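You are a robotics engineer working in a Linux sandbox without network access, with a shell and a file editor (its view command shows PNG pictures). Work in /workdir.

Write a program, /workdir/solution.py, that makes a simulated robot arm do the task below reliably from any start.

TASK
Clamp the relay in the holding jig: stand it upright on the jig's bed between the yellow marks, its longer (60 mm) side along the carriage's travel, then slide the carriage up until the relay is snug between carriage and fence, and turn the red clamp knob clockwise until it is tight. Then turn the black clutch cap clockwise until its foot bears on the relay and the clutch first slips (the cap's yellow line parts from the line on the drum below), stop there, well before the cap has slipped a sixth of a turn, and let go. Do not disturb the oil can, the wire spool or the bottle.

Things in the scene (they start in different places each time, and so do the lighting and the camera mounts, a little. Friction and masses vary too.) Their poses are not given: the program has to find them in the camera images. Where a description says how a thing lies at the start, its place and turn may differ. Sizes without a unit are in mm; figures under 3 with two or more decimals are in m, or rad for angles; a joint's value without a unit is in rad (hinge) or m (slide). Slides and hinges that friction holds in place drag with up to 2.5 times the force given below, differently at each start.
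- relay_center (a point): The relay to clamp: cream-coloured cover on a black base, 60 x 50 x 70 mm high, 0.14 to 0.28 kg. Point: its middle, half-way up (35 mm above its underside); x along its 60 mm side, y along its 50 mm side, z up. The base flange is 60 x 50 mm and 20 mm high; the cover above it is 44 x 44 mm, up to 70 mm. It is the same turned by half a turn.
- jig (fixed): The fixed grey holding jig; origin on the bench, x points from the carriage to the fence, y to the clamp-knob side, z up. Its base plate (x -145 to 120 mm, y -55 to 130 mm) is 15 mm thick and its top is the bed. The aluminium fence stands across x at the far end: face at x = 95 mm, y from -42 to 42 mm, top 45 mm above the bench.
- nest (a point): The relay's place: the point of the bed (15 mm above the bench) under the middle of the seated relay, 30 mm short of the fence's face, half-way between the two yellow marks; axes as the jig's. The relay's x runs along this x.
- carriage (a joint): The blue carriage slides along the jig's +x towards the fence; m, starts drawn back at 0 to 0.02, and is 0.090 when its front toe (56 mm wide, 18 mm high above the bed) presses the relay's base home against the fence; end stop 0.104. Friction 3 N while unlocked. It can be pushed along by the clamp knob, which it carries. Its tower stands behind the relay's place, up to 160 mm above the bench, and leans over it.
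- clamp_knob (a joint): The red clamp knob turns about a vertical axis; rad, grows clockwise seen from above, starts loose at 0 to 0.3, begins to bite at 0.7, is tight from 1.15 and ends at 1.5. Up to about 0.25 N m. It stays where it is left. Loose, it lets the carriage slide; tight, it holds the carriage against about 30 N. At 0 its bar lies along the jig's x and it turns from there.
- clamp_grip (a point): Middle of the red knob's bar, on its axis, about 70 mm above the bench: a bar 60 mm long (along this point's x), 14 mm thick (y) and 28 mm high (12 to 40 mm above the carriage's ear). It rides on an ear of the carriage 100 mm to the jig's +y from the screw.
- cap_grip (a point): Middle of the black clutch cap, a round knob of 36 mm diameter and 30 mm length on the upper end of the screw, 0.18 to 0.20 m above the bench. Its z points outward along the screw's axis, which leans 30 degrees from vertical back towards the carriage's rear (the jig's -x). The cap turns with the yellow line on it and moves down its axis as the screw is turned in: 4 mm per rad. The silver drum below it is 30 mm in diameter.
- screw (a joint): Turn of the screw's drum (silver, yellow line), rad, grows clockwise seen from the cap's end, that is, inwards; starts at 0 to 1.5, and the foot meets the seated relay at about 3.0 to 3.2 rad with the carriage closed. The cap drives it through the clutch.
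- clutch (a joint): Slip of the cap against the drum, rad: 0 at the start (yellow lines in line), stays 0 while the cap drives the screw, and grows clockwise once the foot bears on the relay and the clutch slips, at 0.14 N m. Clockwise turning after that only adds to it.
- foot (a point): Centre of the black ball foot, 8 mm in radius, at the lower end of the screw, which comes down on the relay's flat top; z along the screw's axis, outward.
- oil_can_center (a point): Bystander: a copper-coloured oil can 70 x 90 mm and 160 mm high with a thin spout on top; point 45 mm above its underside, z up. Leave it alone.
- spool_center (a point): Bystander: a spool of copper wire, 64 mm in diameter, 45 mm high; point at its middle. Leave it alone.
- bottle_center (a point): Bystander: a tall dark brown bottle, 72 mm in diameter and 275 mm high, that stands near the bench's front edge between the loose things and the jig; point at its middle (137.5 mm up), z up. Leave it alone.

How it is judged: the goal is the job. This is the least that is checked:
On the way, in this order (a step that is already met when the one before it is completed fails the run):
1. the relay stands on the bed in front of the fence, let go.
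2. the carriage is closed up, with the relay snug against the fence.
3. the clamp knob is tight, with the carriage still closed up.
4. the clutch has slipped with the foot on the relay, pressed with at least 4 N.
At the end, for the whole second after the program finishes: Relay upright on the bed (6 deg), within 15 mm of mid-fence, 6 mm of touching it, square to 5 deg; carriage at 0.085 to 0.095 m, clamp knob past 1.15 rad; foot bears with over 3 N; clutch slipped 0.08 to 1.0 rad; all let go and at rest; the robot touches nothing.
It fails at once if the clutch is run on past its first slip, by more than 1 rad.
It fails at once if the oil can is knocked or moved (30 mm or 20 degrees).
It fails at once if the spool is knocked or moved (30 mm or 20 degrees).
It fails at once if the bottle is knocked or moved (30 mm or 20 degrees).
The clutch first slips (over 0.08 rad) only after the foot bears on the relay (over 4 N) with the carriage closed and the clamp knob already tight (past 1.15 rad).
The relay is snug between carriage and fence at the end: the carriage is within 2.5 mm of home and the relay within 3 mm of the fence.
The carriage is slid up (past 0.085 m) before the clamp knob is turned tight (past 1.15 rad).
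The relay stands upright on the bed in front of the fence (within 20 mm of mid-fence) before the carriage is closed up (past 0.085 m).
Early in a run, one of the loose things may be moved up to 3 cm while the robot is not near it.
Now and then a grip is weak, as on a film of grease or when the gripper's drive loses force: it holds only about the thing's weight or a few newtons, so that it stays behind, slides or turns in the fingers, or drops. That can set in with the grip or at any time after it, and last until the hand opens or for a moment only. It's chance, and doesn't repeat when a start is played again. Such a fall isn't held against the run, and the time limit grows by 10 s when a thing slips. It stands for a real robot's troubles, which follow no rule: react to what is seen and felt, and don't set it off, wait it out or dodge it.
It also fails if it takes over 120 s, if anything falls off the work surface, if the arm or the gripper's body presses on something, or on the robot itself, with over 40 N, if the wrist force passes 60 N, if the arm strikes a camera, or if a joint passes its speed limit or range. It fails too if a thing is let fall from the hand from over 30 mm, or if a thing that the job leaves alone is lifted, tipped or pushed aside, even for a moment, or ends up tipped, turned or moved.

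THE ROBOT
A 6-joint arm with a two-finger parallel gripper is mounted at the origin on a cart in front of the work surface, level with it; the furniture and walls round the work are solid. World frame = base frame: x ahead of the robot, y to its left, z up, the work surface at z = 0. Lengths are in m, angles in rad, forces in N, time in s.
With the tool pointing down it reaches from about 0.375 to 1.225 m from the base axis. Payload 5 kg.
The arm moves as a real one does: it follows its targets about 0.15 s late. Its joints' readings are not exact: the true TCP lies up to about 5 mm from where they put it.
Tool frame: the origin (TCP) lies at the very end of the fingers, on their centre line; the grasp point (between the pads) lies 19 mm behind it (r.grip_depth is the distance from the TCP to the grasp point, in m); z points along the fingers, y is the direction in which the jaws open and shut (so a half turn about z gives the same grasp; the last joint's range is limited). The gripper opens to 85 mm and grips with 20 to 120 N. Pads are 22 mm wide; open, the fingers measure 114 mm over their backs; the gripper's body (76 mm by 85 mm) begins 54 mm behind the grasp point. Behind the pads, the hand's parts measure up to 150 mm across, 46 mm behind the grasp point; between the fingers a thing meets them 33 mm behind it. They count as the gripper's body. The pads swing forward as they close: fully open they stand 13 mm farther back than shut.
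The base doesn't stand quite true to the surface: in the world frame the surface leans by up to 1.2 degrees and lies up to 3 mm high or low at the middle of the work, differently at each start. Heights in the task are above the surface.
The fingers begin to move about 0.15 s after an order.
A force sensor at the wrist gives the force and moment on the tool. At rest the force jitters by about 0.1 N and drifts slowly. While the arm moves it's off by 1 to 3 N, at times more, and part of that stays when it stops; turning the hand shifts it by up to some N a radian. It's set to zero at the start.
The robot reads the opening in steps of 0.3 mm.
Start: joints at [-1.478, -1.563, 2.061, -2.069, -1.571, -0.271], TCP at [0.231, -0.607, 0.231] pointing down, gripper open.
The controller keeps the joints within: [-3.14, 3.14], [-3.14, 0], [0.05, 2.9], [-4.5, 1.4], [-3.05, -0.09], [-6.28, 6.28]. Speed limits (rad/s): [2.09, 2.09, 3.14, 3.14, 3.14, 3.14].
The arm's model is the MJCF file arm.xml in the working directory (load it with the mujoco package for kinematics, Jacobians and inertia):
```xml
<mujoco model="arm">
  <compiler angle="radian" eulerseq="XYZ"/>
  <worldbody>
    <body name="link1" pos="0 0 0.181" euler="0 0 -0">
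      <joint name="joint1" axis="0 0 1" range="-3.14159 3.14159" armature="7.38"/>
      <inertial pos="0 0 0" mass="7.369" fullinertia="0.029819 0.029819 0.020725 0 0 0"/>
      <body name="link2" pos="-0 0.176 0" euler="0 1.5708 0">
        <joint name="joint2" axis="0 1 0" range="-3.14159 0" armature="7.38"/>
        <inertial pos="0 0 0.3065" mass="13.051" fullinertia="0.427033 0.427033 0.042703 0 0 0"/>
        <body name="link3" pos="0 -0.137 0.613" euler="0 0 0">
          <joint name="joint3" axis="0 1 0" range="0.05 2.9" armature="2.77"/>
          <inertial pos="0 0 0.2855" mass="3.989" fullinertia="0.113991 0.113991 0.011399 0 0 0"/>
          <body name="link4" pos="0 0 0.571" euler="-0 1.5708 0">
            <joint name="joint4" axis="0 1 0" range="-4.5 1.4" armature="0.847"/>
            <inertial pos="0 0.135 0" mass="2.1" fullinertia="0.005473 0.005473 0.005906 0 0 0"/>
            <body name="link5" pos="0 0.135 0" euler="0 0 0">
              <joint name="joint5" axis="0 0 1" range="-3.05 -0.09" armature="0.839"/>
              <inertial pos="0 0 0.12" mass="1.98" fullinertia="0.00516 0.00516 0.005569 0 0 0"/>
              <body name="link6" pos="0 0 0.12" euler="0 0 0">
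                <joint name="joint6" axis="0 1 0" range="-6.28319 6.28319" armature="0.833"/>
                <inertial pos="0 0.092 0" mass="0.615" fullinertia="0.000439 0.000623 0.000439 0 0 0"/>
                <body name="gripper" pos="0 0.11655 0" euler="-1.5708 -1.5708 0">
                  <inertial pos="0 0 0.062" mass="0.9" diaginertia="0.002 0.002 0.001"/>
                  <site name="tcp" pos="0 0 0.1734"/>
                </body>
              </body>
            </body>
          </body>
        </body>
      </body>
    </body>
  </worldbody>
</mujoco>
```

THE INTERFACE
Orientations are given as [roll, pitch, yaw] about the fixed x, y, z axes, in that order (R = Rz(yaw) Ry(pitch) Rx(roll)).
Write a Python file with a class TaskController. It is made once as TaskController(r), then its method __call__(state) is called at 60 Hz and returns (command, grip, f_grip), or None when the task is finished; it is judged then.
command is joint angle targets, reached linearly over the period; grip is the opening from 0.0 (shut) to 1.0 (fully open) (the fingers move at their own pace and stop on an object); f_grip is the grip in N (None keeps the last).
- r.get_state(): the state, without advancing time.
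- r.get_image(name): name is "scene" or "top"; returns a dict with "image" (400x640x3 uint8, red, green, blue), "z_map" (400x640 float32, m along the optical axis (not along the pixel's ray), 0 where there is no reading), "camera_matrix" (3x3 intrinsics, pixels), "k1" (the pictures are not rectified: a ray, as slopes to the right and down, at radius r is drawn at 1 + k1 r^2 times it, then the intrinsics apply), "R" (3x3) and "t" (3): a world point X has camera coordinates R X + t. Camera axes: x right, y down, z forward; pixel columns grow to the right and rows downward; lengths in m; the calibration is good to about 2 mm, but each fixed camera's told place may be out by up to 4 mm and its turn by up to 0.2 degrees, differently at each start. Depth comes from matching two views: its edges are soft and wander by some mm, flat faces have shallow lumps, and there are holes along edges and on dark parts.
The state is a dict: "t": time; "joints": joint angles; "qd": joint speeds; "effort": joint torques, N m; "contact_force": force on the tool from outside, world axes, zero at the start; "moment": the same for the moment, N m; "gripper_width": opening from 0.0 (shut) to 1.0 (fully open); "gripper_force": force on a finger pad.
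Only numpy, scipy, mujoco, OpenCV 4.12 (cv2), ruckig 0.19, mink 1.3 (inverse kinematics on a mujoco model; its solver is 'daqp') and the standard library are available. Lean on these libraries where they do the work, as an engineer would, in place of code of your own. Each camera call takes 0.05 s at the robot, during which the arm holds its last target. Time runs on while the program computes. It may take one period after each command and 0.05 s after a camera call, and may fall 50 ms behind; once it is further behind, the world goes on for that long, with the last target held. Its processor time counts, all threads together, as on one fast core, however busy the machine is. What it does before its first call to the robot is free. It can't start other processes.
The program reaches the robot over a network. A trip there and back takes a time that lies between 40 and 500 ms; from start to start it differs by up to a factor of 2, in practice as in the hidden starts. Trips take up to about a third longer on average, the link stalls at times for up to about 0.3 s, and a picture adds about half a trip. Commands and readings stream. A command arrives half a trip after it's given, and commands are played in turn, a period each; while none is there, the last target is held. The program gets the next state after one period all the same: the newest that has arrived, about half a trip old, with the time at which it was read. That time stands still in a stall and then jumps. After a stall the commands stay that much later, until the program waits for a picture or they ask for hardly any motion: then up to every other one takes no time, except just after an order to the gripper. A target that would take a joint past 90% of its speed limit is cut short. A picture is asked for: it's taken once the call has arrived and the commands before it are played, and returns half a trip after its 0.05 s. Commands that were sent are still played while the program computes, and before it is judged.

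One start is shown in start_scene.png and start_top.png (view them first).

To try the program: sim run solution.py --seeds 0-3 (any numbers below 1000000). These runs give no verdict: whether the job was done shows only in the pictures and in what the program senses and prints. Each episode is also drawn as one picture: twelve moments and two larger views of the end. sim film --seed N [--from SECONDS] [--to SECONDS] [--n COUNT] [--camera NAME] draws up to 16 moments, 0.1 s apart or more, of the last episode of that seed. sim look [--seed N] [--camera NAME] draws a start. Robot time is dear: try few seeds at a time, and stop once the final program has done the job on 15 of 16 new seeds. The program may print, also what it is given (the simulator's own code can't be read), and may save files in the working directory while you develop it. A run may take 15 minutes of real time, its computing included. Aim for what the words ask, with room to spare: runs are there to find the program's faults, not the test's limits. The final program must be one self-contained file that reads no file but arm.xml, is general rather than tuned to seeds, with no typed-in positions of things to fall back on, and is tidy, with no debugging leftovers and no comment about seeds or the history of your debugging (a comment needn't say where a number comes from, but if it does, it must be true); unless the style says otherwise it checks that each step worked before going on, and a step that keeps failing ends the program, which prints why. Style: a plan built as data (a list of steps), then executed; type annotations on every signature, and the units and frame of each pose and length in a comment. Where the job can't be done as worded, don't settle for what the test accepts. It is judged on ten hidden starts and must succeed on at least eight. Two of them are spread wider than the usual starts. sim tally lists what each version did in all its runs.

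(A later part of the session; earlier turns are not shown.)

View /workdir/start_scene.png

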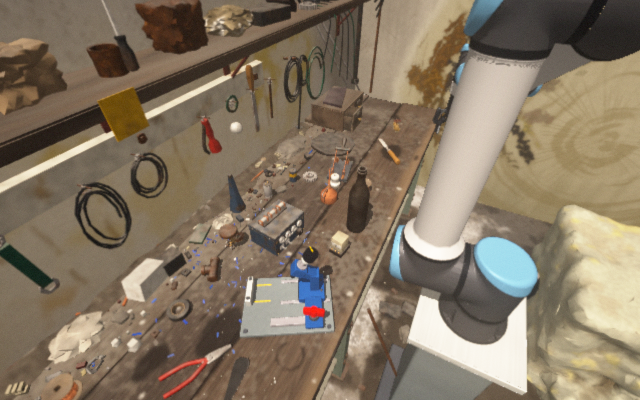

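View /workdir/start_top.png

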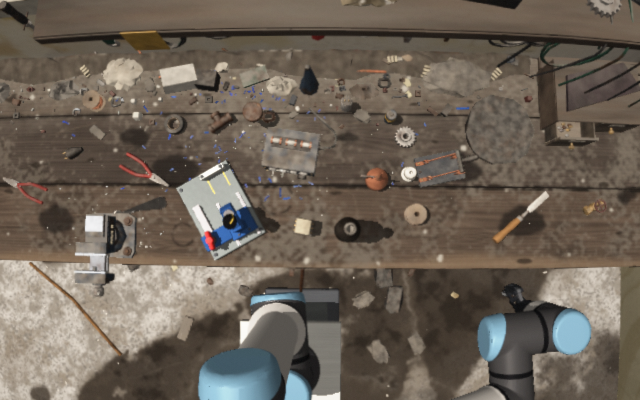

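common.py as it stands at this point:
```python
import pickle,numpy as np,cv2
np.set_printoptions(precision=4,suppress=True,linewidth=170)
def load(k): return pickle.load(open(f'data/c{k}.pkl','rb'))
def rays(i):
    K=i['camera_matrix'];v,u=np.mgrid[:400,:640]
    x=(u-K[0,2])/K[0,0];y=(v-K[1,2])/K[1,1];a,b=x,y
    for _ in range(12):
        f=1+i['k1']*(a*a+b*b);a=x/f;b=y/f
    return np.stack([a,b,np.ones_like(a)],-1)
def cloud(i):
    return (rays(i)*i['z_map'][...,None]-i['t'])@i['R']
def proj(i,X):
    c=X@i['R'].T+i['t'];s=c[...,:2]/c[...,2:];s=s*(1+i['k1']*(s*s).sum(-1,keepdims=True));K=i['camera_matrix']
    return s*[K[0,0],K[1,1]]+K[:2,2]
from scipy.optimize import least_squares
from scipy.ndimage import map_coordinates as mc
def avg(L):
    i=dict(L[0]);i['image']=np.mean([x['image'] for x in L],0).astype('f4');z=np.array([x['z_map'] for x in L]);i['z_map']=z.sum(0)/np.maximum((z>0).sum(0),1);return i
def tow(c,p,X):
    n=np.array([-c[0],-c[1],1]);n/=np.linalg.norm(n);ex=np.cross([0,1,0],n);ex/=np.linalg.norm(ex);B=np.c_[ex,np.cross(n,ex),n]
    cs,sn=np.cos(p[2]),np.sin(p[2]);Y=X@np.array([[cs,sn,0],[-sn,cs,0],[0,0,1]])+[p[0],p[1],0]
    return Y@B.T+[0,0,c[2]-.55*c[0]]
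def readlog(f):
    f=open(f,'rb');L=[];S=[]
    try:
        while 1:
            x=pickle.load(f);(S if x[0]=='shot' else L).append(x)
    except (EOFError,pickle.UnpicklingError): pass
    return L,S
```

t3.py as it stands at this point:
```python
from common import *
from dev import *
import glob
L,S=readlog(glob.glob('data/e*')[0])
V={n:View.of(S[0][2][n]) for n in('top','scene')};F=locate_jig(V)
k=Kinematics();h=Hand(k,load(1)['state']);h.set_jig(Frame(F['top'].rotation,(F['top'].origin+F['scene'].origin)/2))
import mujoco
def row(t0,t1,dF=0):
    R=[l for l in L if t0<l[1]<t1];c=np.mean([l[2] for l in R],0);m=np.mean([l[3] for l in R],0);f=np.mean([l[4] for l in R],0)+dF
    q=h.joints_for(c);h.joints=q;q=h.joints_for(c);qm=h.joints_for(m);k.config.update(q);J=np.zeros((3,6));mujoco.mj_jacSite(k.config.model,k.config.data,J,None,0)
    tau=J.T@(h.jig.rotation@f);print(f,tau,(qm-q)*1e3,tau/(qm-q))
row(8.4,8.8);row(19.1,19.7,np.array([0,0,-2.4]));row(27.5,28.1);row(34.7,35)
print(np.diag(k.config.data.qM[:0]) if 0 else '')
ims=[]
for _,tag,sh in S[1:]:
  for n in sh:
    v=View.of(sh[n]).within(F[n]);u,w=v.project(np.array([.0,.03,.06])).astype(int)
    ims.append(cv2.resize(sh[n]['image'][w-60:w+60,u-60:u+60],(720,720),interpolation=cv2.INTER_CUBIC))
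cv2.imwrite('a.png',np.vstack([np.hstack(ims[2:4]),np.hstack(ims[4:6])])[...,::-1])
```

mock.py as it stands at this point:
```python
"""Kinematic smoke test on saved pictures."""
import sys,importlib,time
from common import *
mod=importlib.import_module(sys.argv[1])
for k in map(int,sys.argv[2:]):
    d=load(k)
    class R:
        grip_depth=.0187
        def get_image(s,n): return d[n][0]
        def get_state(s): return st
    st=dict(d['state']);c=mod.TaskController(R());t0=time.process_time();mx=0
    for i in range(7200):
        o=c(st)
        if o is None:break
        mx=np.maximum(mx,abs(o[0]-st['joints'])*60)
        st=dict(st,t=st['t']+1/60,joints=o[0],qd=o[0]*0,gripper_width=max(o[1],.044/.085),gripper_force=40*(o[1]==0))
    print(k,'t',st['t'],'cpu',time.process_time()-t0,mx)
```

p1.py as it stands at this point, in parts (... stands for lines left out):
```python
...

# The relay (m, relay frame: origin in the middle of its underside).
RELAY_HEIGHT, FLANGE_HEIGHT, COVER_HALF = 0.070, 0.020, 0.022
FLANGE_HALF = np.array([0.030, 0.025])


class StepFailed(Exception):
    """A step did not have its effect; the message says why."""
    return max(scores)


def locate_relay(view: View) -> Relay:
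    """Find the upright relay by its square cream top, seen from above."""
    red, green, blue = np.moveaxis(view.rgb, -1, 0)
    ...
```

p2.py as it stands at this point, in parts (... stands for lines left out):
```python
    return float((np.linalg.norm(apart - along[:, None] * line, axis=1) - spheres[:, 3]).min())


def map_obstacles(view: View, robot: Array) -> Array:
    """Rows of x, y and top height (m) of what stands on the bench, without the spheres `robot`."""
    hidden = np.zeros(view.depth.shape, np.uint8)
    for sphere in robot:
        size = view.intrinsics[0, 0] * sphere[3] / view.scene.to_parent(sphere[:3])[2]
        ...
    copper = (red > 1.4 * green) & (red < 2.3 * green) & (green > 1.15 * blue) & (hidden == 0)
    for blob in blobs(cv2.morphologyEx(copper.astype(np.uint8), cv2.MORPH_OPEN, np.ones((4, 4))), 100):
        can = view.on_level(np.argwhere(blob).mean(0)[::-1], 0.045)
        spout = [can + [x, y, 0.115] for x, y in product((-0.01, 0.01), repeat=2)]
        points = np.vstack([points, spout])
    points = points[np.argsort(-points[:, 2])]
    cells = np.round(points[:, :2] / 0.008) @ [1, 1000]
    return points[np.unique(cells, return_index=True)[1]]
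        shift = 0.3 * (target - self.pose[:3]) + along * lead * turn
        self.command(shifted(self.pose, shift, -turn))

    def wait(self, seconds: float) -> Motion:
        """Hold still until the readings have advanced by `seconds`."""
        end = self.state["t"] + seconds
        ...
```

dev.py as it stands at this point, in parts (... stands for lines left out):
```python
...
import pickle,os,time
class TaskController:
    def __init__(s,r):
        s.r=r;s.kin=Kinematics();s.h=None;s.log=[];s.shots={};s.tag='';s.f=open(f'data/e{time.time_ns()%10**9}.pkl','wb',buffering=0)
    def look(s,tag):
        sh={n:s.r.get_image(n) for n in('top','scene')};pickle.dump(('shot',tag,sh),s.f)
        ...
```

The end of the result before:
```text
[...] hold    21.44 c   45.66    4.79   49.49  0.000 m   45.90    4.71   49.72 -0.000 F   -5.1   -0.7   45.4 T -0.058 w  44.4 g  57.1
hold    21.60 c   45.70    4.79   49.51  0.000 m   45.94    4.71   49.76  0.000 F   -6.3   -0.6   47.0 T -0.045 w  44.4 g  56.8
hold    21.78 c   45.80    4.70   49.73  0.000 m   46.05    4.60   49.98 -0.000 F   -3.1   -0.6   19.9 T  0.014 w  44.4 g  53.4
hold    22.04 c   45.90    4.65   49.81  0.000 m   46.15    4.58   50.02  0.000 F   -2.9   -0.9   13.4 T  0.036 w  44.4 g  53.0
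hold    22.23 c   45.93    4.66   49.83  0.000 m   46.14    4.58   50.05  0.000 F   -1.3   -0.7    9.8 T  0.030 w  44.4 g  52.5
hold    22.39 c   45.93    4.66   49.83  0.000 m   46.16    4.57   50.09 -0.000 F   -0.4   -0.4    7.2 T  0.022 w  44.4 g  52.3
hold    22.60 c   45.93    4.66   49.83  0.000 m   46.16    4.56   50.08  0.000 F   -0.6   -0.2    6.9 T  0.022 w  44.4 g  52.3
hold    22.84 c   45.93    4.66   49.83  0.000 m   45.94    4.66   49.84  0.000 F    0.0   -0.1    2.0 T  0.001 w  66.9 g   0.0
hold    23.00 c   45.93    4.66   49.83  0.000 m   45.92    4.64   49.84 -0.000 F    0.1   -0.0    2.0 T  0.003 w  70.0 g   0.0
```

```bash
cd /workdir; cat > t3.py <<'E'
from common import *
from dev import *
import glob,os
ims=[]
for f in sorted(glob.glob('data/e*'),key=os.path.getmtime):
  L,S=readlog(f)
  V={n:View.of(S[0][2][n]) for n in('top','scene')};F=locate_jig(V)
  for _,tag,sh in S[3:4]:
    v=View.of(sh['top']).within(F['top']);u,w=v.project(np.array([.06,.0,.06])).astype(int);c=v.rgb[w-30:w+30,u-30:u+30]
    print(c[28,::3].astype(int).T)
    y=np.clip(yellowness(c)*4+100,0,255)[...,None].repeat(3,2)
    ims.append(np.hstack([cv2.resize(x.astype('u1'),(600,600),interpolation=cv2.INTER_NEAREST) for x in(c,y)]))
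    DBG.clear()
    try:locate_relay(v)
    except: pass
    print(DBG)
cv2.imwrite('a.png',np.vstack(ims)[...,::-1])
E
python t3.py
```

View /workdir/a.png

```text
[[ 94 132 168 120 136 159 239 207 229 231 234 238 146 177 198 171 173 171 100 104]
 [100 122 157 108 131 163 240 195 217 221 225 230 135 173 193 173 174 173  88  94]
 [132 108 140  94 119 155 232 165 183 187 192 198 113 155 166 174 176 175  77  80]]
[(array([ 0.3448, -0.0914,  0.07  ]), np.float64(0.9792047552066083), 0.25, np.float64(0.07752571962431533), array([233.2622, 228.92  , 214.4267], dtype=float32), 211), (array([-0.0445, -0.2208,  0.07  ]), np.float64(0.03254706269986593), 0.175, np.float64(0.08747990474649543), array([151.6327, 146.9592, 136.7245], dtype=float32), 85), (array([0.062, 0.004, 0.07 ]), np.float64(1.5602286100532494), 0.9083333333333333, np.float64(0.07835892432489083), array([229.8613, 219.289 , 186.4566], dtype=float32), 162), [np.float32(2.3659668), np.float32(59.1212)]]
[[219 227 226 226 226 226 222 225 233 239 241 206  67 103 153 144 198  79 115 119]
 [228 233 232 233 233 233 230 228 230 233 235 195  63 109 145 154 210  80 103 106]
 [227 232 231 231 231 231 229 220 212 210 213 168  57 106 104 151 209  77  92  95]]
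[(array([0.0508, 0.01  , 0.07  ]), np.float64(0.01444066320368982), 0.5, np.float64(0.08074479775832057), array([240.6667, 234.2721, 211.7347], dtype=float32), 147)]
```

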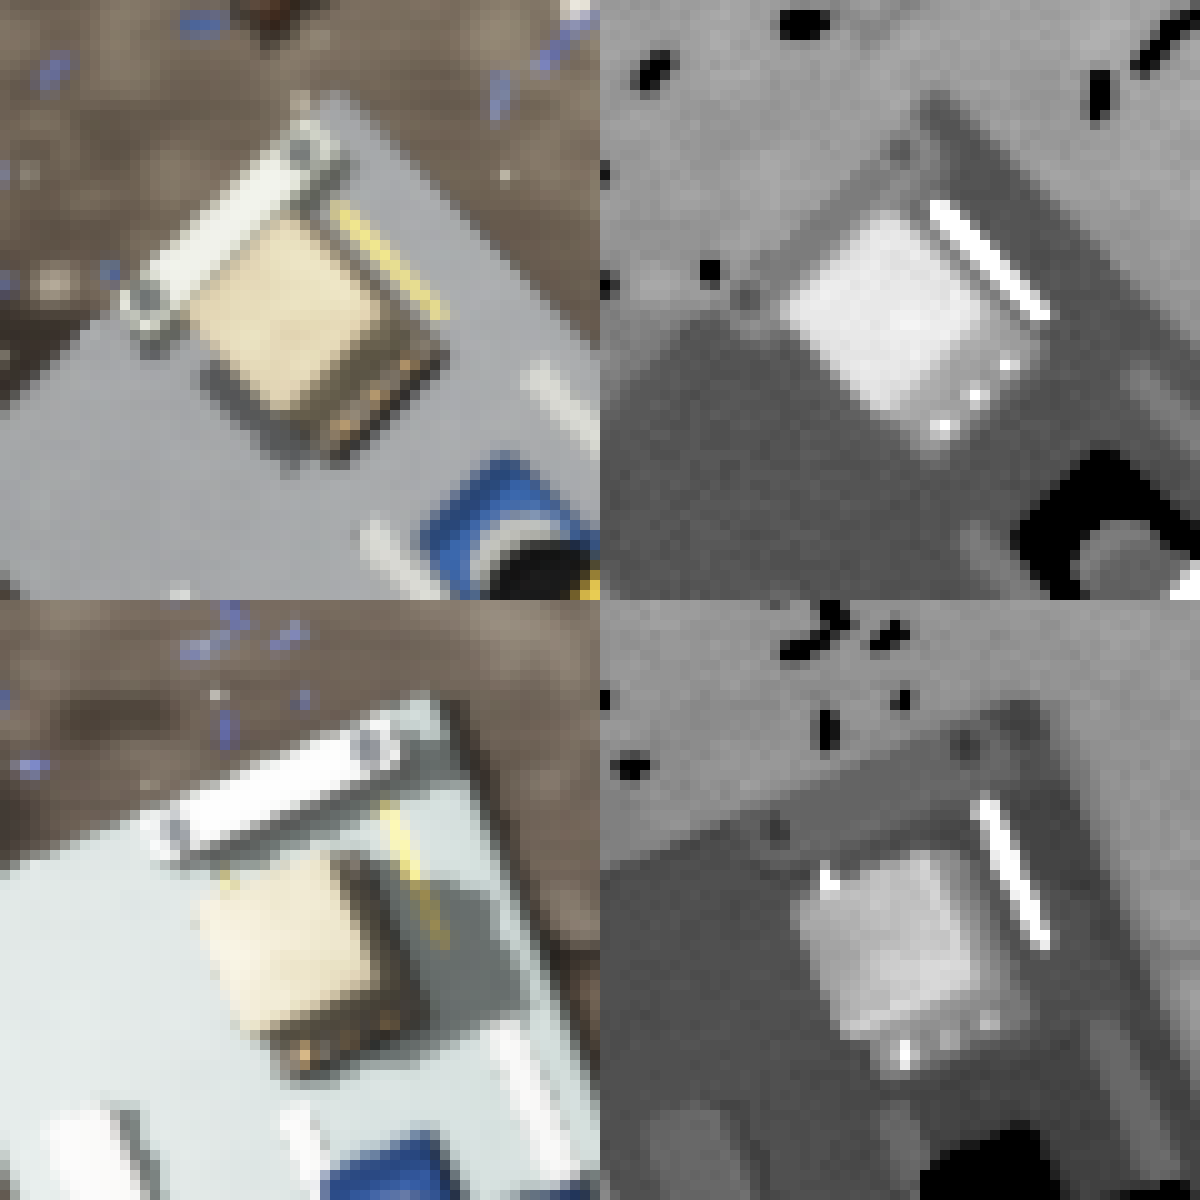

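```bash
cd /workdir; python - <<'E'
s=open('p1.py').read()
a=s.index("def locate_relay(");
s=s[:a]+'''def cream_spots(view: View) -> list[Array]:
    """Middles (m) of the raised, cream-coloured patches that stand out most, best first."""
    smooth = cv2.blur(view.rgb, (7, 7))
    red, green = smooth[..., 0], smooth[..., 1]
    cream = (green > 0.9 * red) & (yellowness(smooth) > 0.04 * green) & (view.depth > 0)
    score = cream * np.minimum(yellowness(smooth), 0.15 * green) * green / cv2.blur(green, (31, 31))
    rows, cols = np.nonzero((score > 0) & (score == cv2.dilate(score, np.ones((7, 7)))))
    spots = []
    for i in np.argsort(-score[rows, cols])[:150]:
        spot = view.lift(np.array([cols[i], rows[i]]), view.depth[rows[i], cols[i]])
        if 0.03 < spot[2] < 0.2 and np.linalg.norm(spot[:2]) < 0.8:
            spots.append(spot)
    return spots[:8]


def fit_face(view: View, spot: Array, half: Array) -> tuple[Array, float, float]:
    """Fit a level, cream rectangle near a spot (m): middle (m), yaw (rad), share of rim matched."""
    rgb = view.patch(spot, 2)[1].mean(0)
    likeness = -np.hypot(view.rgb[..., 1] - rgb[1], 2 * (yellowness(view.rgb) - yellowness(rgb)))
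    tries = spot + list(product(*2 * [np.linspace(-0.015, 0.015, 11)], [0]))
    yaws = np.arange(0, np.pi / 2 if half[0] == half[1] else np.pi, 0.13)
    scores = np.array([rim_contrast(view, likeness, half, tries, yaw) for yaw in yaws])
    yaw, middle = np.unravel_index(scores.argmax(), scores.shape)
    return fit_rectangle(view, likeness, half, tries[middle], yaws[yaw])


def level_near(view: View, point: Array) -> float:
    """Height (m) of the surface seen within a few pixels of a point."""
    pixels = view.patch(point, 3)[0]
    depth = view.depth[pixels[:, 1], pixels[:, 0]]
    return float(np.median(view.lift(pixels, depth)[depth > 0, 2])) if depth.any() else 0.0


def locate_relay(view: View) -> Relay:
    """Find the upright relay by its square top and its terminals, seen from above."""
    for spot in cream_spots(view):
        middle, yaw, matched = fit_face(view, spot, np.full(2, COVER_HALF))
        if matched < 0.5:
            continue
        floor = level_near(view, middle) + DEPTH_SAG - RELAY_HEIGHT
        on_plate = (abs(middle - PLATE_MIDDLE)[:2] < PLATE_HALF).all()
        if abs(floor - BED * on_plate) < 0.012:
            floor = BED * on_plate
        middle = view.on_level(view.project(middle), floor + RELAY_HEIGHT)
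        middle, yaw, matched = fit_face(view, middle, np.full(2, COVER_HALF))
        turns = [Relay(middle - RELAY_HEIGHT * UP, yaw + quarter) for quarter in (0, np.pi / 2)]
        scores = [terminal_score(view, relay) for relay in turns]
        DBG.append((middle, yaw, matched, level_near(view, middle), scores))
        if floor >= 0 and matched > 0.65 and abs(scores[0] - scores[1]) > 15:
            return turns[int(np.argmax(scores))]
    raise StepFailed("the relay is not in sight")


def flange_y(view: View, x: float) -> float:
    """y (m) of a relay standing on the bed at about `x` (m), from its black flange's +y edge."""
    ys = np.linspace(0.005, 0.050, 91)
    grid = np.stack(np.meshgrid(x + np.linspace(-0.015, 0.015, 15), ys, BED), -1)[:, :, 0]
    profile = view.sample(view.rgb[..., 0], grid).mean(1)
    last_dark = np.nonzero(profile < profile.min() + 15)[0][-1]
    rise = np.maximum.accumulate(profile[last_dark:last_dark + 12])
    edge = np.interp((profile.min() + rise[-1]) / 2, rise, ys[last_dark:last_dark + 12])
    return float(edge - FLANGE_HALF[1])

DBG = []
'''
s=s.replace("FLANGE_HALF = np.array([0.030, 0.025])\n","FLANGE_HALF = np.array([0.030, 0.025])\nDEPTH_SAG = 0.004  # m by which the top camera's depth lowers so small a top\n")
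open('p1.py','w').write(s)

s=open('p2.py').read()
s=s.replace('''def map_obstacles(view: View, robot: Array) -> Array:
    """Rows of x, y and top height (m) of what stands on the bench, without the spheres `robot`."""
''','''def map_obstacles(view: View, robot: Array, known: Array) -> Array:
    """Rows of x, y and top height (m) of what stands on the bench, seen from above.

    Where the spheres `robot` hide the bench, the rows `known` from before are kept.
    """
''')
s=s.replace('''for x, y in product((-0.01, 0.01), repeat=2)]
        points = np.vstack([points, spout])
''','''for x, y in product((-0.012, 0.012), repeat=2)]
        points = np.vstack([points, spout])
    points = np.vstack([points, known[view.sample(hidden, known) > 0]])
''')
s=s.replace('''    def wait(self''','''    def touch_down(self, lowest: float) -> Motion:
        """Sink until something bears the hand, then rest lightly on it; `lowest` is a TCP z (m).

        The target stays a short way ahead of the readings, which bounds the force.
        """
        while self.force[2] < 7:
            if self.pose[2] < lowest:
                raise StepFailed("nothing was felt under the hand")
            sink = np.clip(self.pose[2] - (self.measured[2] - 0.0018), 0, 0.012 * PERIOD)
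            self.command(shifted(self.pose, -sink * UP))
            yield
        yield from self.lean_on(-6 * UP, 0.5)

    def lean_on(self, push: Array | None, seconds: float) -> Motion:
        """Comply for a while, exerting `push` (N)."""
        end = self.state["t"] + seconds
        while self.state["t"] < end:
            self.comply(push)
            yield

    def grip_fixed(self, size: float, slack: float, squeeze: float) -> Motion:
        """Close with `squeeze` (N) on a part of the jig `size` (m) across, letting it centre
        the hand. The fingers go slowly over the last `slack` (m)."""
        self.squeeze = squeeze
        for self.opening in np.arange(size + slack, size - 0.003, -0.011 * PERIOD):
            self.comply()
            yield
        self.opening = 0.0
        yield from self.lean_on(None, 1.0)
        self.check_grip(size)

    def check_grip(self, size: float) -> None:
        """Fail unless the fingers are shut on something `size` (m) across."""
        if abs(self.width - size) > 0.003:
            raise StepFailed(f"the fingers are {self.width * 1e3:.0f} mm apart, "
                             f"not {size * 1e3:.0f} mm")

    def set_opening(self, opening: float) -> Motion:
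        """Move the fingers to `opening` (m) and wait until they are there or have stopped."""
        self.opening, end = opening, self.state["t"] + 1.6
        while self.state["t"] < end and abs(self.width - opening) > 0.002:
            if opening == 0 and self.state["gripper_force"] > 0.8 * self.squeeze:
                return
            yield

    def wait(self''')
open('p2.py','w').write(s)
E
cat > p3.py <<'E'


# -------------------------------------------------------------------------------------- task

FORWARD = np.array([1.0, 0.0, 0.0])  # towards the fence
SET_DOWN_X = 0.052  # m; the carriage pushes the relay the rest of the way to the fence
SLIDE_ROOM = 0.026  # m that the relay may have slid down in the fingers
OVER_JIG = 0.25  # m, TCP height that clears the tower and the cap
KNOB_GRIP_Z = 0.056  # m, TCP height
KNOB_TIGHT = 1.36  # rad, between tight (1.15) and the end stop (1.5)
CAP_LEAN = (0.0, -np.pi / 6)  # rad, puts the fingers along the screw
CAP_GRIP_DEPTH = 0.011  # m from the cap's middle on to the TCP
CLUTCH_TORQUE = 0.14  # N m
WANTED_SLIP = 0.35  # rad


@dataclass(frozen=True)
class Grasp:
    """How the hand holds the relay by its cover, with the jaws along the relay's y."""
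    height: float  # m, grasp point above the relay's underside
    lean: float  # rad, of the hand about the relay's y
    opening: float  # m, before closing and after letting go

    def pose(self, relay: Relay, grip_depth: float) -> Array:
        pose = pose_of(relay.base + self.height * UP, relay.yaw, self.lean * rot_z(relay.yaw)[:2, 1])
        return shifted(pose, grip_depth * tool_axes(pose)[:, 2])


class Job:
    """What is known of the scene, and the actions and checks that the plan is made of."""

    def __init__(self, robot: Any, hand: Hand) -> None:
        self.robot, self.hand = robot, hand
        self.frames: dict[str, Frame] = {}  # the jig in the world, by camera
        self.obstacles = np.zeros((0, 3))  # rows of x, y and top height (m)
        self.eye = np.zeros(3)  # m, the top camera
        self.parked = hand.pose  # hand pose that hides nothing
        self.vantages: list[Array] = []  # hand poses already looked from
        self.relay: Relay | None = None
        self.grasp: Grasp | None = None
        self.released = hand.pose  # hand pose at which the relay was let go
        self.knob = Knob(KNOB_X_OPEN, 0.0)
        self.cap_angle = 0.0  # rad, screw plus slip
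        self.slip_felt = False

    # ---- looking and getting about

    def look(self, camera: str) -> View:
        return View.of(self.robot.get_image(camera)).within(self.frames[camera])

    def look_from_above(self) -> View:
        """Take a top picture and bring the obstacles up to date with it."""
        view = self.look("top")
        robot = self.hand.spheres(self.hand.pose, self.hand.opening)
        self.obstacles = map_obstacles(view, robot, self.obstacles)
        return view

    def recalibrate(self, error: Array) -> None:
        """Take into account that the hand is really `error` (m) from where it was thought to be."""
        self.hand.set_jig(self.hand.jig.then(Frame(np.eye(3), -error)))

    def route(self, goal: Array, load: Array) -> list[Array]:
        """Hand poses up, across and down to `goal`, as low as there is room for the hand and the
        spheres `load` (rows of x, y, z, radius in m, relative to the TCP)."""
        start, opening = self.hand.pose, max(self.hand.opening, 2 * COVER_HALF)
        across = np.cross(UP, goal[:3] - start[:3])
        length = np.linalg.norm(across)

        def is_free(a: Array, b: Array) -> bool:
            poses = np.linspace(b, a, int(np.linalg.norm((b - a)[:2]) / 0.02) + 2)
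            return all(clearance(np.vstack([hand_spheres(pose, opening), load + [*pose[:3], 0]]),
                                 self.obstacles) > 0.02 for pose in poses)

        for height in np.arange(max(start[2], goal[2]) + 0.0, 0.42, 0.015):
            first, last = (shifted(pose, (height - pose[2]) * UP) for pose in (start, goal))
            if is_free(first, last):
                return [first, last, goal]
            for detour in (0.12, -0.12, 0.25, -0.25):
                via = shifted((first + last) / 2, detour * across)
                if is_free(via, last) and is_free(first, via):
                    return [first, via, last, goal]
        raise StepFailed("there is no free way for the hand")

    def travel(self, goal: Array) -> Motion:
        for pose in self.route(goal, np.zeros((0, 4))):
            yield from self.hand.move(pose)

    def vantage(self, relay: Relay) -> Array:
        """A new hand pose close to the relay from which the arm does not hide it."""
        offsets = [rot_z(angle) @ [radius, 0, height] for radius, height, angle in
                   product((0.09, 0.12, 0.15, 0.2), (0.12, 0.2, 0.3), np.arange(12) * np.pi / 6)]
        for offset in sorted(offsets, key=np.linalg.norm):
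            pose = pose_of(relay.base + offset, nearest(relay.yaw, 0.0))
            hand = hand_spheres(pose, FULL_OPENING)
            if (any(np.linalg.norm((pose - old)[:3]) < 0.08 for old in self.vantages)
                    or sight_gap(hand, relay.base, self.eye) < 0.055
                    or clearance(hand, self.obstacles) < 0.035):
                continue
            robot = self.hand.spheres(pose, FULL_OPENING)
            if (sight_gap(robot, relay.base, self.eye) > 0.055
                    and clearance(robot, self.obstacles) > 0.035):
                self.vantages.append(pose)
                return pose
        return self.parked

    def withdraw(self, opening: float, height: float) -> Motion:
        """Open to `opening` (m) and back out along the fingers to a TCP `height` (m)."""
        yield from self.hand.set_opening(opening)
        along = tool_axes(self.hand.pose)[:, 2]
        rise = max(height - self.hand.pose[2], 0.0)
        yield from self.hand.move(shifted(self.hand.pose, along * rise / along[2]), speed=0.3)

    # ---- survey

    def survey(self) -> Motion:
        views = {name: View.of(self.robot.get_image(name)) for name in ("top", "scene")}
        self.frames = locate_jig(views)
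        top, scene = (views[name].within(self.frames[name]) for name in ("top", "scene"))
        origin = np.mean([frame.origin for frame in self.frames.values()], 0)
        self.hand.set_jig(Frame(self.frames["top"].rotation, origin))
        self.eye, self.parked = top.eye, self.hand.pose
        self.obstacles = map_obstacles(top, self.hand.spheres(self.parked, FULL_OPENING),
                                       self.obstacles)
        self.knob = locate_knob([top, scene])
        self.cap_angle = locate_cap_line([top, scene], self.knob.x)
        self.relay = locate_relay(top)
        yield

    def check_survey(self) -> Motion:
        if not -0.006 < self.knob.x - KNOB_X_OPEN < 0.04 or self.knob.angle > 0.6:
            raise StepFailed("the carriage does not look drawn back and loose")
        yield

    # ---- the relay

    def approach_relay(self) -> Motion:
        """Bring the hand close to the relay, which may be shifted until the hand is near."""
        self.hand.opening = FULL_OPENING
        if self.relay is None:
            try:
                self.relay = locate_relay(self.look_from_above())
            except StepFailed:
                yield from self.travel(self.parked)
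                yield from self.hand.settle()
                self.relay = locate_relay(self.look_from_above())
        yield from self.travel(self.vantage(self.relay))
        yield from self.hand.settle()

    def check_relay_seen(self) -> Motion:
        self.relay = None
        self.relay = locate_relay(self.look_from_above())
        self.vantages.clear()
        apart = np.linalg.norm(self.obstacles[:, :2] - self.relay.base[:2], axis=1)
        self.obstacles = self.obstacles[(apart > 0.05) | (self.obstacles[:, 2] > self.relay.base[2] + 0.085)]
        yield

    def set_down_pose(self, grasp: Grasp) -> Array:
        """The hand pose with the relay on the bed, leaning, if at all, away from the tower."""
        yaw = 0.0 if grasp.lean >= 0 else np.copysign(np.pi, self.relay.yaw)
        return grasp.pose(Relay(np.array([SET_DOWN_X, 0, BED]), yaw), self.robot.grip_depth)

    def choose_grasp(self) -> Grasp:
        """The plainest grasp that leaves room at the relay and at the jig, else the roomiest."""
        tall = self.obstacles[self.obstacles[:, 2] > 0.23]
        rooms = {}
        for lean, height, opening in product((0.0, 0.2, -0.2, 0.35, -0.35), (0.055, 0.061),
                                             (FULL_OPENING, 0.072)):
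            grasp = Grasp(height, lean, opening)
            pose = grasp.pose(self.relay, self.robot.grip_depth)
            rooms[grasp] = min(
                clearance(self.hand.spheres(pose, opening), self.obstacles),
                clearance(self.hand.spheres(self.set_down_pose(grasp), opening), tall))
            if rooms[grasp] > 0.014:
                break
        grasp = max(rooms, key=rooms.get)
        print("grasp", grasp, rooms[grasp], self.relay)  #DEV
        if rooms[grasp] < -0.003:
            raise StepFailed("there is no room for the hand round the relay")
        return grasp

    def pick_relay(self) -> Motion:
        hand = self.hand
        self.relay = replace(self.relay, yaw=nearest(self.relay.yaw, 0.0))
        self.grasp = self.choose_grasp()
        pose = self.grasp.pose(self.relay, self.robot.grip_depth)
        hand.opening, hand.squeeze = self.grasp.opening, 50.0
        yield from self.travel(shifted(pose, 0.07 * UP))
        yield from hand.move(pose, speed=0.12)
        yield from hand.set_opening(0.0)
        yield from hand.move(shifted(pose, 0.05 * UP), speed=0.15)
        yield from hand.settle()

    def check_relay_held(self) -> Motion:
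        try:
            self.hand.check_grip(2 * COVER_HALF)
        except StepFailed:
            self.relay = None
            yield from self.withdraw(self.grasp.opening, self.hand.pose[2] + 0.03)
            raise

    def carry_relay(self) -> Motion:
        goal = self.set_down_pose(self.grasp)
        underside = self.robot.grip_depth - self.grasp.height
        load = np.array([[0, 0, underside + 0.005, 0.025], [0, 0, underside + 0.03, 0.035]])
        *way, _ = self.route(shifted(goal, 0.06 * UP), load)
        print("carry", np.round(way, 3).tolist())  #DEV
        for pose in way + [shifted(goal, SLIDE_ROOM * UP)]:
            yield from self.hand.move(pose, speed=0.3)
            if self.hand.width < COVER_HALF:
                break
        yield from self.hand.settle()

    def set_relay_down(self) -> Motion:
        """Feel for the bed, centre the relay between the marks and let go."""
        hand, lowest = self.hand, self.set_down_pose(self.grasp)[2] - 0.008
        self.relay = None
        try:
            yield from hand.wait(0.1)
            hand.zero()
            yield from hand.touch_down(lowest)
            aside = flange_y(self.look("scene"), SET_DOWN_X)
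            print("aside", aside, hand.measured[:3])  #DEV
            if 0.001 < abs(aside) < 0.014:
                yield from hand.move(shifted(hand.pose, 0.002 * UP))
                yield from hand.move(shifted(hand.pose, np.array([0, -aside, 0])), speed=0.03)
                yield from hand.settle()
                yield from hand.touch_down(lowest)
            self.released = hand.measured
        except StepFailed:
            yield from self.withdraw(0.072, 0.16)
            raise
        yield from self.withdraw(0.072, 0.11)
        yield from hand.move(pose_of([SET_DOWN_X, 0, OVER_JIG], hand.pose[5]))
        yield from hand.move(self.knob_pose(OVER_JIG))
        yield from hand.settle()

    def check_relay_placed(self) -> Motion:
        self.relay = locate_relay(self.look_from_above())
        (x, y, z), skew = self.relay.base, nearest(self.relay.yaw, 0.0)
        print("placed", self.relay.base, skew, self.released[:3])  #DEV
        if abs(z - BED) > 0.001 or not 0.03 < x < 0.068 or abs(y) > 0.003 or abs(skew) > 0.1:
            raise StepFailed(f"the relay stands at x {x * 1e3:.0f}, y {y * 1e3:.0f} mm, "
                             f"turned by {np.degrees(skew):.0f} degrees")
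        self.recalibrate(np.array([0, y - self.released[1], 0]))
        yield

    # ---- the carriage and its knob

    def knob_pose(self, height: float) -> Array:
        """The hand pose at a TCP `height` (m) over the knob, with the jaws along its bar."""
        return pose_of([self.knob.x, KNOB_Y, height], np.pi / 2 - self.knob.angle)

    def grip_knob(self) -> Motion:
        """Take the bar by its ends: that puts the hand on the knob's axis and needs no friction."""
        hand = self.hand
        hand.opening = FULL_OPENING if self.knob.angle < 0.6 else 0.074
        yield from hand.move(self.knob_pose(OVER_JIG))
        yield from hand.move(self.knob_pose(KNOB_GRIP_Z), speed=0.2)
        yield from hand.settle()
        hand.zero()
        yield from hand.grip_fixed(KNOB_LENGTH, 0.016, 40.0)

    def turn_knob(self, angle: float, push: Array | None) -> Motion:
        """Turn the gripped knob to `angle` (rad) while exerting `push` (N) on it."""
        while abs(left := angle - (np.pi / 2 - self.hand.pose[5])) > 1e-6:
            self.hand.comply(push, np.clip(left, -0.45 * PERIOD, 0.45 * PERIOD))
            self.hand.check_grip(KNOB_LENGTH)
            yield
        yield from self.hand.lean_on(push, 0.7)

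    def slide_carriage(self) -> Motion:
        hand = self.hand
        yield from self.grip_knob()
        if self.knob.angle > 0.6 and self.knob.x < KNOB_X_HOME - 0.002:
            yield from self.turn_knob(0.3, None)
        doubt = 0.012
        try:
            seen = locate_knob([self.look("scene")])
            print("held knob", seen, hand.measured[:3])  #DEV
            self.recalibrate((seen.x - hand.measured[0]) * FORWARD)
            doubt = 0.003
        except StepFailed:
            print("held knob unseen")  #DEV
        travel = max(KNOB_X_HOME - doubt - hand.pose[0], 0.0)
        yield from hand.move(shifted(hand.pose, travel * FORWARD), speed=0.05)
        end = hand.state["t"] + 15
        while hand.force[0] > -20:
            hand.check_grip(KNOB_LENGTH)
            if hand.state["t"] > end:
                raise StepFailed("the carriage met no resistance")
            hand.comply(28 * FORWARD)
            yield
        yield from hand.lean_on(14 * FORWARD, 0.7)

    def check_carriage_home(self) -> Motion:
        short = KNOB_X_HOME - self.hand.measured[0]
        print("home", short, self.hand.measured[:3], self.hand.force)  #DEV
        self.hand.check_grip(KNOB_LENGTH)
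        if abs(short) > 0.008:
            raise StepFailed(f"the carriage stopped {short * 1e3:.0f} mm short of home")
        self.recalibrate(short * FORWARD)
        yield

    def tighten_knob(self) -> Motion:
        hand = self.hand
        yield from self.turn_knob(KNOB_TIGHT, 12 * FORWARD)
        print("tight", hand.measured[:3], hand.torque)  #DEV
        self.recalibrate(np.array([0, KNOB_Y - hand.measured[1], 0]))
        yield from self.withdraw(0.070, OVER_JIG)
        hand.opening = 0.06
        yield from hand.move(self.cap_pose(0.1))
        yield from hand.settle()

    def check_knob_tight(self) -> Motion:
        self.knob = locate_knob([self.look("scene")])
        print("knob", self.knob)  #DEV
        if self.knob.angle < 1.24 or abs(self.knob.x - KNOB_X_HOME) > 0.002:
            raise StepFailed(f"the knob is at {self.knob.angle:.2f} rad and the carriage "
                             f"{(KNOB_X_HOME - self.knob.x) * 1e3:.1f} mm short of home")
        yield

    def leave_knob(self) -> Motion:
        """Let go of the knob and see how it stands."""
        yield from self.withdraw(0.074, OVER_JIG)
        yield from self.hand.move(pose_of([SET_DOWN_X, 0.03, OVER_JIG + 0.03], self.hand.pose[5]))
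        yield from self.hand.settle()
        self.knob = locate_knob([self.look("scene")])

    # ---- the clutch cap

    def cap_pose(self, back: float) -> Array:
        """The hand pose `back` (m) out along the screw from gripping the cap."""
        position = cap_middle(KNOB_X_HOME, self.cap_angle) + (back - CAP_GRIP_DEPTH) * SCREW_AXIS
        return pose_of(position, np.pi / 2, CAP_LEAN)

    def turn_cap(self) -> Motion:
        hand = self.hand
        yield from hand.move(self.cap_pose(0.1))
        yield from hand.move(self.cap_pose(0.0), speed=0.12)
        yield from hand.settle()
        hand.zero()
        yield from hand.grip_fixed(2 * CAP_RADIUS, 0.012, 30.0)
        zero_yaw = hand.pose[5] + self.cap_angle
        while zero_yaw - hand.pose[5] < 3.6:
            a = zero_yaw - hand.pose[5]
            hand.comply(None, 0.5 * PERIOD, SCREW_LEAD * (a < FOOT_MEETS))
            yield
        yield from hand.lean_on(None, 0.7)
        print("cap", zero_yaw, self.cap_angle)
        yield from self.withdraw(0.06, hand.pose[2] + 0.1)
        yield from hand.settle()

    def check_clutch(self) -> Motion:
        DBG.clear()
        self.cap_angle = locate_cap_line([self.look("scene"), self.look("top")], self.knob.x)
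        print("cap seen", self.cap_angle, DBG)
        yield


@dataclass(frozen=True)
class Step:
    name: str
    act: Callable[[Job], Motion]
    check: Callable[[Job], Motion]
    tries: int = 3  # failures after which the program gives up
    back_to: str | None = None  # the step to resume at after a failure, if not this one
    recover: Callable[[Job], Motion] | None = None  # done first after a failure


PLAN = [
    Step("survey", Job.survey, Job.check_survey),
    Step("approach the relay", Job.approach_relay, Job.check_relay_seen, tries=4),
    Step("pick the relay", Job.pick_relay, Job.check_relay_held, 4, "approach the relay"),
    Step("carry the relay", Job.carry_relay, Job.check_relay_held, 3, "approach the relay"),
    Step("stand the relay on the bed", Job.set_relay_down, Job.check_relay_placed, 3,
         "approach the relay"),
    Step("slide the carriage up", Job.slide_carriage, Job.check_carriage_home,
         recover=Job.leave_knob),
    Step("tighten the knob", Job.tighten_knob, Job.check_knob_tight, 3, "slide the carriage up",
         Job.leave_knob),
    Step("turn the cap until the clutch slips", Job.turn_cap, Job.check_clutch, tries=4),
]


def execute(plan: list[Step], job: Job) -> Motion:
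    """Run the steps in order, going back after a failure, until done or out of tries."""
    names, failures, index = [step.name for step in plan], [0] * len(plan), 0
    while index < len(plan):
        step = plan[index]
        job.tag = step.name.split()[0]  #DEV
        try:
            yield from step.act(job)
            yield from step.check(job)
            print(f"{job.hand.state['t']:5.1f} s  done: {step.name}")
            index += 1
        except StepFailed as failure:
            failures[index] += 1
            print(f"{job.hand.state['t']:5.1f} s  failed: {step.name}: {failure}")
            if failures[index] == step.tries:
                raise StepFailed(f"'{step.name}' failed {step.tries} times: {failure}") from None
            if step.recover:
                yield from step.recover(job)
            index = names.index(step.back_to or step.name)


class TaskController:
    def __init__(self, r: Any) -> None:
        kinematics = Kinematics()
        self.hand = Hand(kinematics, r.get_state())
        self.job = Job(r, self.hand)
        self.run = execute(PLAN, self.job)

    def __call__(self, state: dict[str, Any]) -> Optional[tuple[Array, float, float]]:
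        self.hand.sense(state)
        try:
            next(self.run)
        except StopIteration:
            return None
        except StepFailed as failure:
            print(f"Giving up: {failure}")
            return None
        return self.hand.joints, self.hand.opening / FULL_OPENING, self.hand.squeeze
E
cat > tail.py <<'E'

import pickle,time
_TC=TaskController
class TaskController(_TC):
    def __init__(s,r):
        name=f'data/e{time.time_ns()%10**9}.pkl';print(name);f=s.f=open(name,'wb',buffering=0)
        class R:
            grip_depth=r.grip_depth
            def get_state(_): return r.get_state()
            def get_image(_,n):
                sh=r.get_image(n);pickle.dump(('shot',(s.job.tag,n),sh),f);return sh
        super().__init__(R());s.job.tag=''
    def __call__(s,st):
        o=super().__call__(st);h=s.hand
        pickle.dump((s.job.tag,st['t'],h.pose.copy(),h.measured,h.force,h.torque,h.width,st['gripper_force'],h.opening),s.f)
        return o
np.set_printoptions(precision=4,suppress=True,legacy='1.25')
E
cat p1.py p2.py p3.py tail.py > dev.py; cat > t3.py <<'E'
from common import *
from dev import *
import glob,os
for f in sorted(glob.glob('data/e*'),key=os.path.getmtime):
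  L,S=readlog(f)
  V={n:View.of(S[0][2][n]) for n in('top','scene')};F=locate_jig(V)
  for _,tag,sh in S:
    v=View.of(sh['top']).within(F['top']);DBG.clear();t=time.process_time()
    try:r=locate_relay(v)
    except StepFailed: r=None
    print(tag,r,time.process_time()-t,DBG,flange_y(View.of(sh['scene']).within(F['scene']),.055))
for k in range(8):
    d=load(k);V={n:View.of(d[n][0]) for n in('top','scene')};F=locate_jig(V);DBG.clear();t=time.process_time()
    locate_relay(V['top'].within(F['top']));print(time.process_time()-t,DBG)
E
OMP_NUM_THREADS=1 python t3.py; mkdir -p old; mv data/e* old; OMP_NUM_THREADS=1 python mock.py dev 0 1 2 3 4 5 6 7 | grep -E "grasp|carry \[|cpu|Giv" | awk '!s[$0]++'; rm data/e*
```

```text
start Relay(base=array([-0.2758, -0.227 ,  0.    ]), yaw=-0.0770580711785884) 0.049126778999999954 [(array([-0.2758, -0.227 ,  0.07  ]), -0.0770580711785884, 0.9166666666666666, 0.06722769238747875, [55.230072, -0.6770172])] 0.025
again Relay(base=array([-0.2663, -0.2502,  0.    ]), yaw=-0.09057428239625792) 0.049157479000000004 [(array([-0.2663, -0.2502,  0.07  ]), -0.09057428239625792, 0.9416666666666667, 0.06763513546286336, [59.353302, 0.3387146])] 0.025
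held None 0.19769947499999996 [] -0.004775216251785695
placed Relay(base=array([0.0581, 0.0031, 0.015 ]), yaw=3.137457062507677) 0.0436253969999999 [(array([0.0581, 0.0031, 0.085 ]), 1.5666607357127806, 1.0, 0.08090119802859197, [0.808197, 55.072906])] 0.0005659975476983055
start Relay(base=array([-0.0385, -0.4591,  0.    ]), yaw=2.5632125397835743) 0.05050974900000016 [(array([-0.0385, -0.4591,  0.07  ]), 0.9924162129886779, 1.0, 0.06890824785448134, [-2.642929, 70.21298])] 0.025
again Relay(base=array([-0.0209, -0.4548,  0.    ]), yaw=2.565032708720376) 0.04834384800000002 [(array([-0.0209, -0.4548,  0.07  ]), 0.9942363819254798, 1.0, 0.06374815493085882, [8.293762, 51.80243])] 0.025
held None 0.18698804200000008 [] -0.00470601769236122
placed Relay(base=array([0.0482, 0.0085, 0.015 ]), yaw=3.150884246860151) 0.0720462879999999 [(array([0.0482, 0.0085, 0.085 ]), 1.5800879200652544, 0.7666666666666667, 0.08280715553275969, [-5.0515823, 66.4924])] 0.006812221145023743
0.05192845999999984 [(array([-0.2055, -0.4597,  0.07  ]), 0.9493867403803242, 0.975, 0.06940891898667312, [1.4900436, 95.41412])]
0.049869259000000055 [(array([-0.2759, -0.227 ,  0.07  ]), -0.07805219223388399, 0.925, 0.06686014276286564, [56.719162, -0.07777405])]
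0.05192808900000001 [(array([-0.26  , -0.2538,  0.07  ]), 1.0611421650615054, 0.9583333333333334, 0.07546590184624447, [4.537361, 75.56526])]
0.053137720000000055 [(array([-0.0385, -0.459 ,  0.07  ]), 0.9924212791321437, 1.0, 0.06754936627086237, [-4.557022, 71.438416])]
0.08356916199999986 [(array([-0.104 , -0.3862,  0.07  ]), 0.03140519541792843, 0.9583333333333334, 0.07085398535136919, [74.11107, -0.0075683594])]
0.04903396800000026 [(array([-0.2739, -0.3733,  0.07  ]), 0.3329669153013201, 1.0, 0.0667885366730853, [-1.348793, 84.86302])]
0.050159439000000194 [(array([-0.2461, -0.3093,  0.07  ]), 0.011048535046354089, 0.9833333333333333, 0.07190333187534885, [68.56432, 7.072426])]
0.047662447999999635 [(array([-0.1312, -0.3781,  0.07  ]), 1.29478924220023, 1.0, 0.07085706053096567, [80.20683, -3.43499])]
grasp Grasp(height=0.061, lean=-0.2, opening=0.085) -0.04984143347463378 Relay(base=array([-0.2055, -0.4597,  0.    ]), yaw=-0.6214095864145723)
Giving up: 'approach the relay' failed 4 times: there is no free way for the hand
0 t 2.3166666666666633 cpu 1.8316702349999998 [1.0007 0.522  0.4452 0.8194 0.0164 0.3551]
grasp Grasp(height=0.061, lean=-0.35, opening=0.085) 0.004819274761128325 Relay(base=array([-0.2759, -0.227 ,  0.    ]), yaw=-0.07805219223388399)
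carry [[-0.27, -0.227, 0.193, -0.027, -0.349, -0.078], [-0.085, -0.152, 0.193, -0.014, 0.001, -1.61], [0.046, -0.0, 0.193, -0.0, 0.35, -3.142]]
1 t 13.950000000000273 cpu 2.411899417 [0.7869 0.4705 0.4051 0.759  0.9641 2.3798]
grasp Grasp(height=0.061, lean=0.2, opening=0.085) -0.007714200972904581 Relay(base=array([-0.26  , -0.2538,  0.    ]), yaw=-0.5096541617333914)
grasp Grasp(height=0.061, lean=-0.2, opening=0.085) -0.007714214240527081 Relay(base=array([-0.26  , -0.2538,  0.    ]), yaw=-0.5096541617333914)
2 t 4.116666666666657 cpu 1.7499392919999996 [0.7995 0.9984 0.7625 1.117  0.0262 1.1135]
grasp Grasp(height=0.061, lean=-0.2, opening=0.085) -0.039540197193112685 Relay(base=array([-0.0385, -0.459 ,  0.    ]), yaw=-0.5783750476627527)
3 t 2.583333333333329 cpu 1.575731504000001 [0.9531 0.4066 0.3562 0.7496 0.0174 0.1753]
grasp Grasp(height=0.061, lean=-0.35, opening=0.085) 0.0036531256825733383 Relay(base=array([-0.104 , -0.3862,  0.    ]), yaw=0.03140519541792843)
carry [[-0.098, -0.386, 0.148, 0.011, -0.35, 0.031], [-0.072, -0.176, 0.148, 0.005, 0.0, 1.586], [0.046, 0.0, 0.148, 0.0, 0.35, 3.142]]
4 t 13.600000000000255 cpu 2.4426078999999987 [0.7479 0.3719 0.4454 0.6924 0.8269 1.3184]
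grasp Grasp(height=0.055, lean=-0.2, opening=0.085) -0.06811563310164491 Relay(base=array([-0.2739, -0.3733,  0.    ]), yaw=-1.2378294114935764)
5 t 2.2333333333333303 cpu 1.5196361449999998 [0.7823 0.3353 0.3939 0.6182 0.0187 0.3302]
grasp Grasp(height=0.055, lean=0.0, opening=0.085) 0.02354795454850661 Relay(base=array([-0.2461, -0.3093,  0.    ]), yaw=0.011048535046354089)
carry [[-0.246, -0.309, 0.126, 0.0, 0.0, 0.011], [0.052, 0.0, 0.126, 0.0, 0.0, 0.0]]
6 t 13.116666666666898 cpu 1.8394851970000001 [1.1661 0.9168 0.5871 0.7473 0.0233 1.1175]
grasp Grasp(height=0.055, lean=0.2, opening=0.085) -0.06248283904841949 Relay(base=array([-0.1312, -0.3781,  0.    ]), yaw=1.29478924220023)
7 t 2.8999999999999946 cpu 1.4711640260000003 [0.4084 0.2991 0.2826 0.5742 0.0059 1.4398]
```

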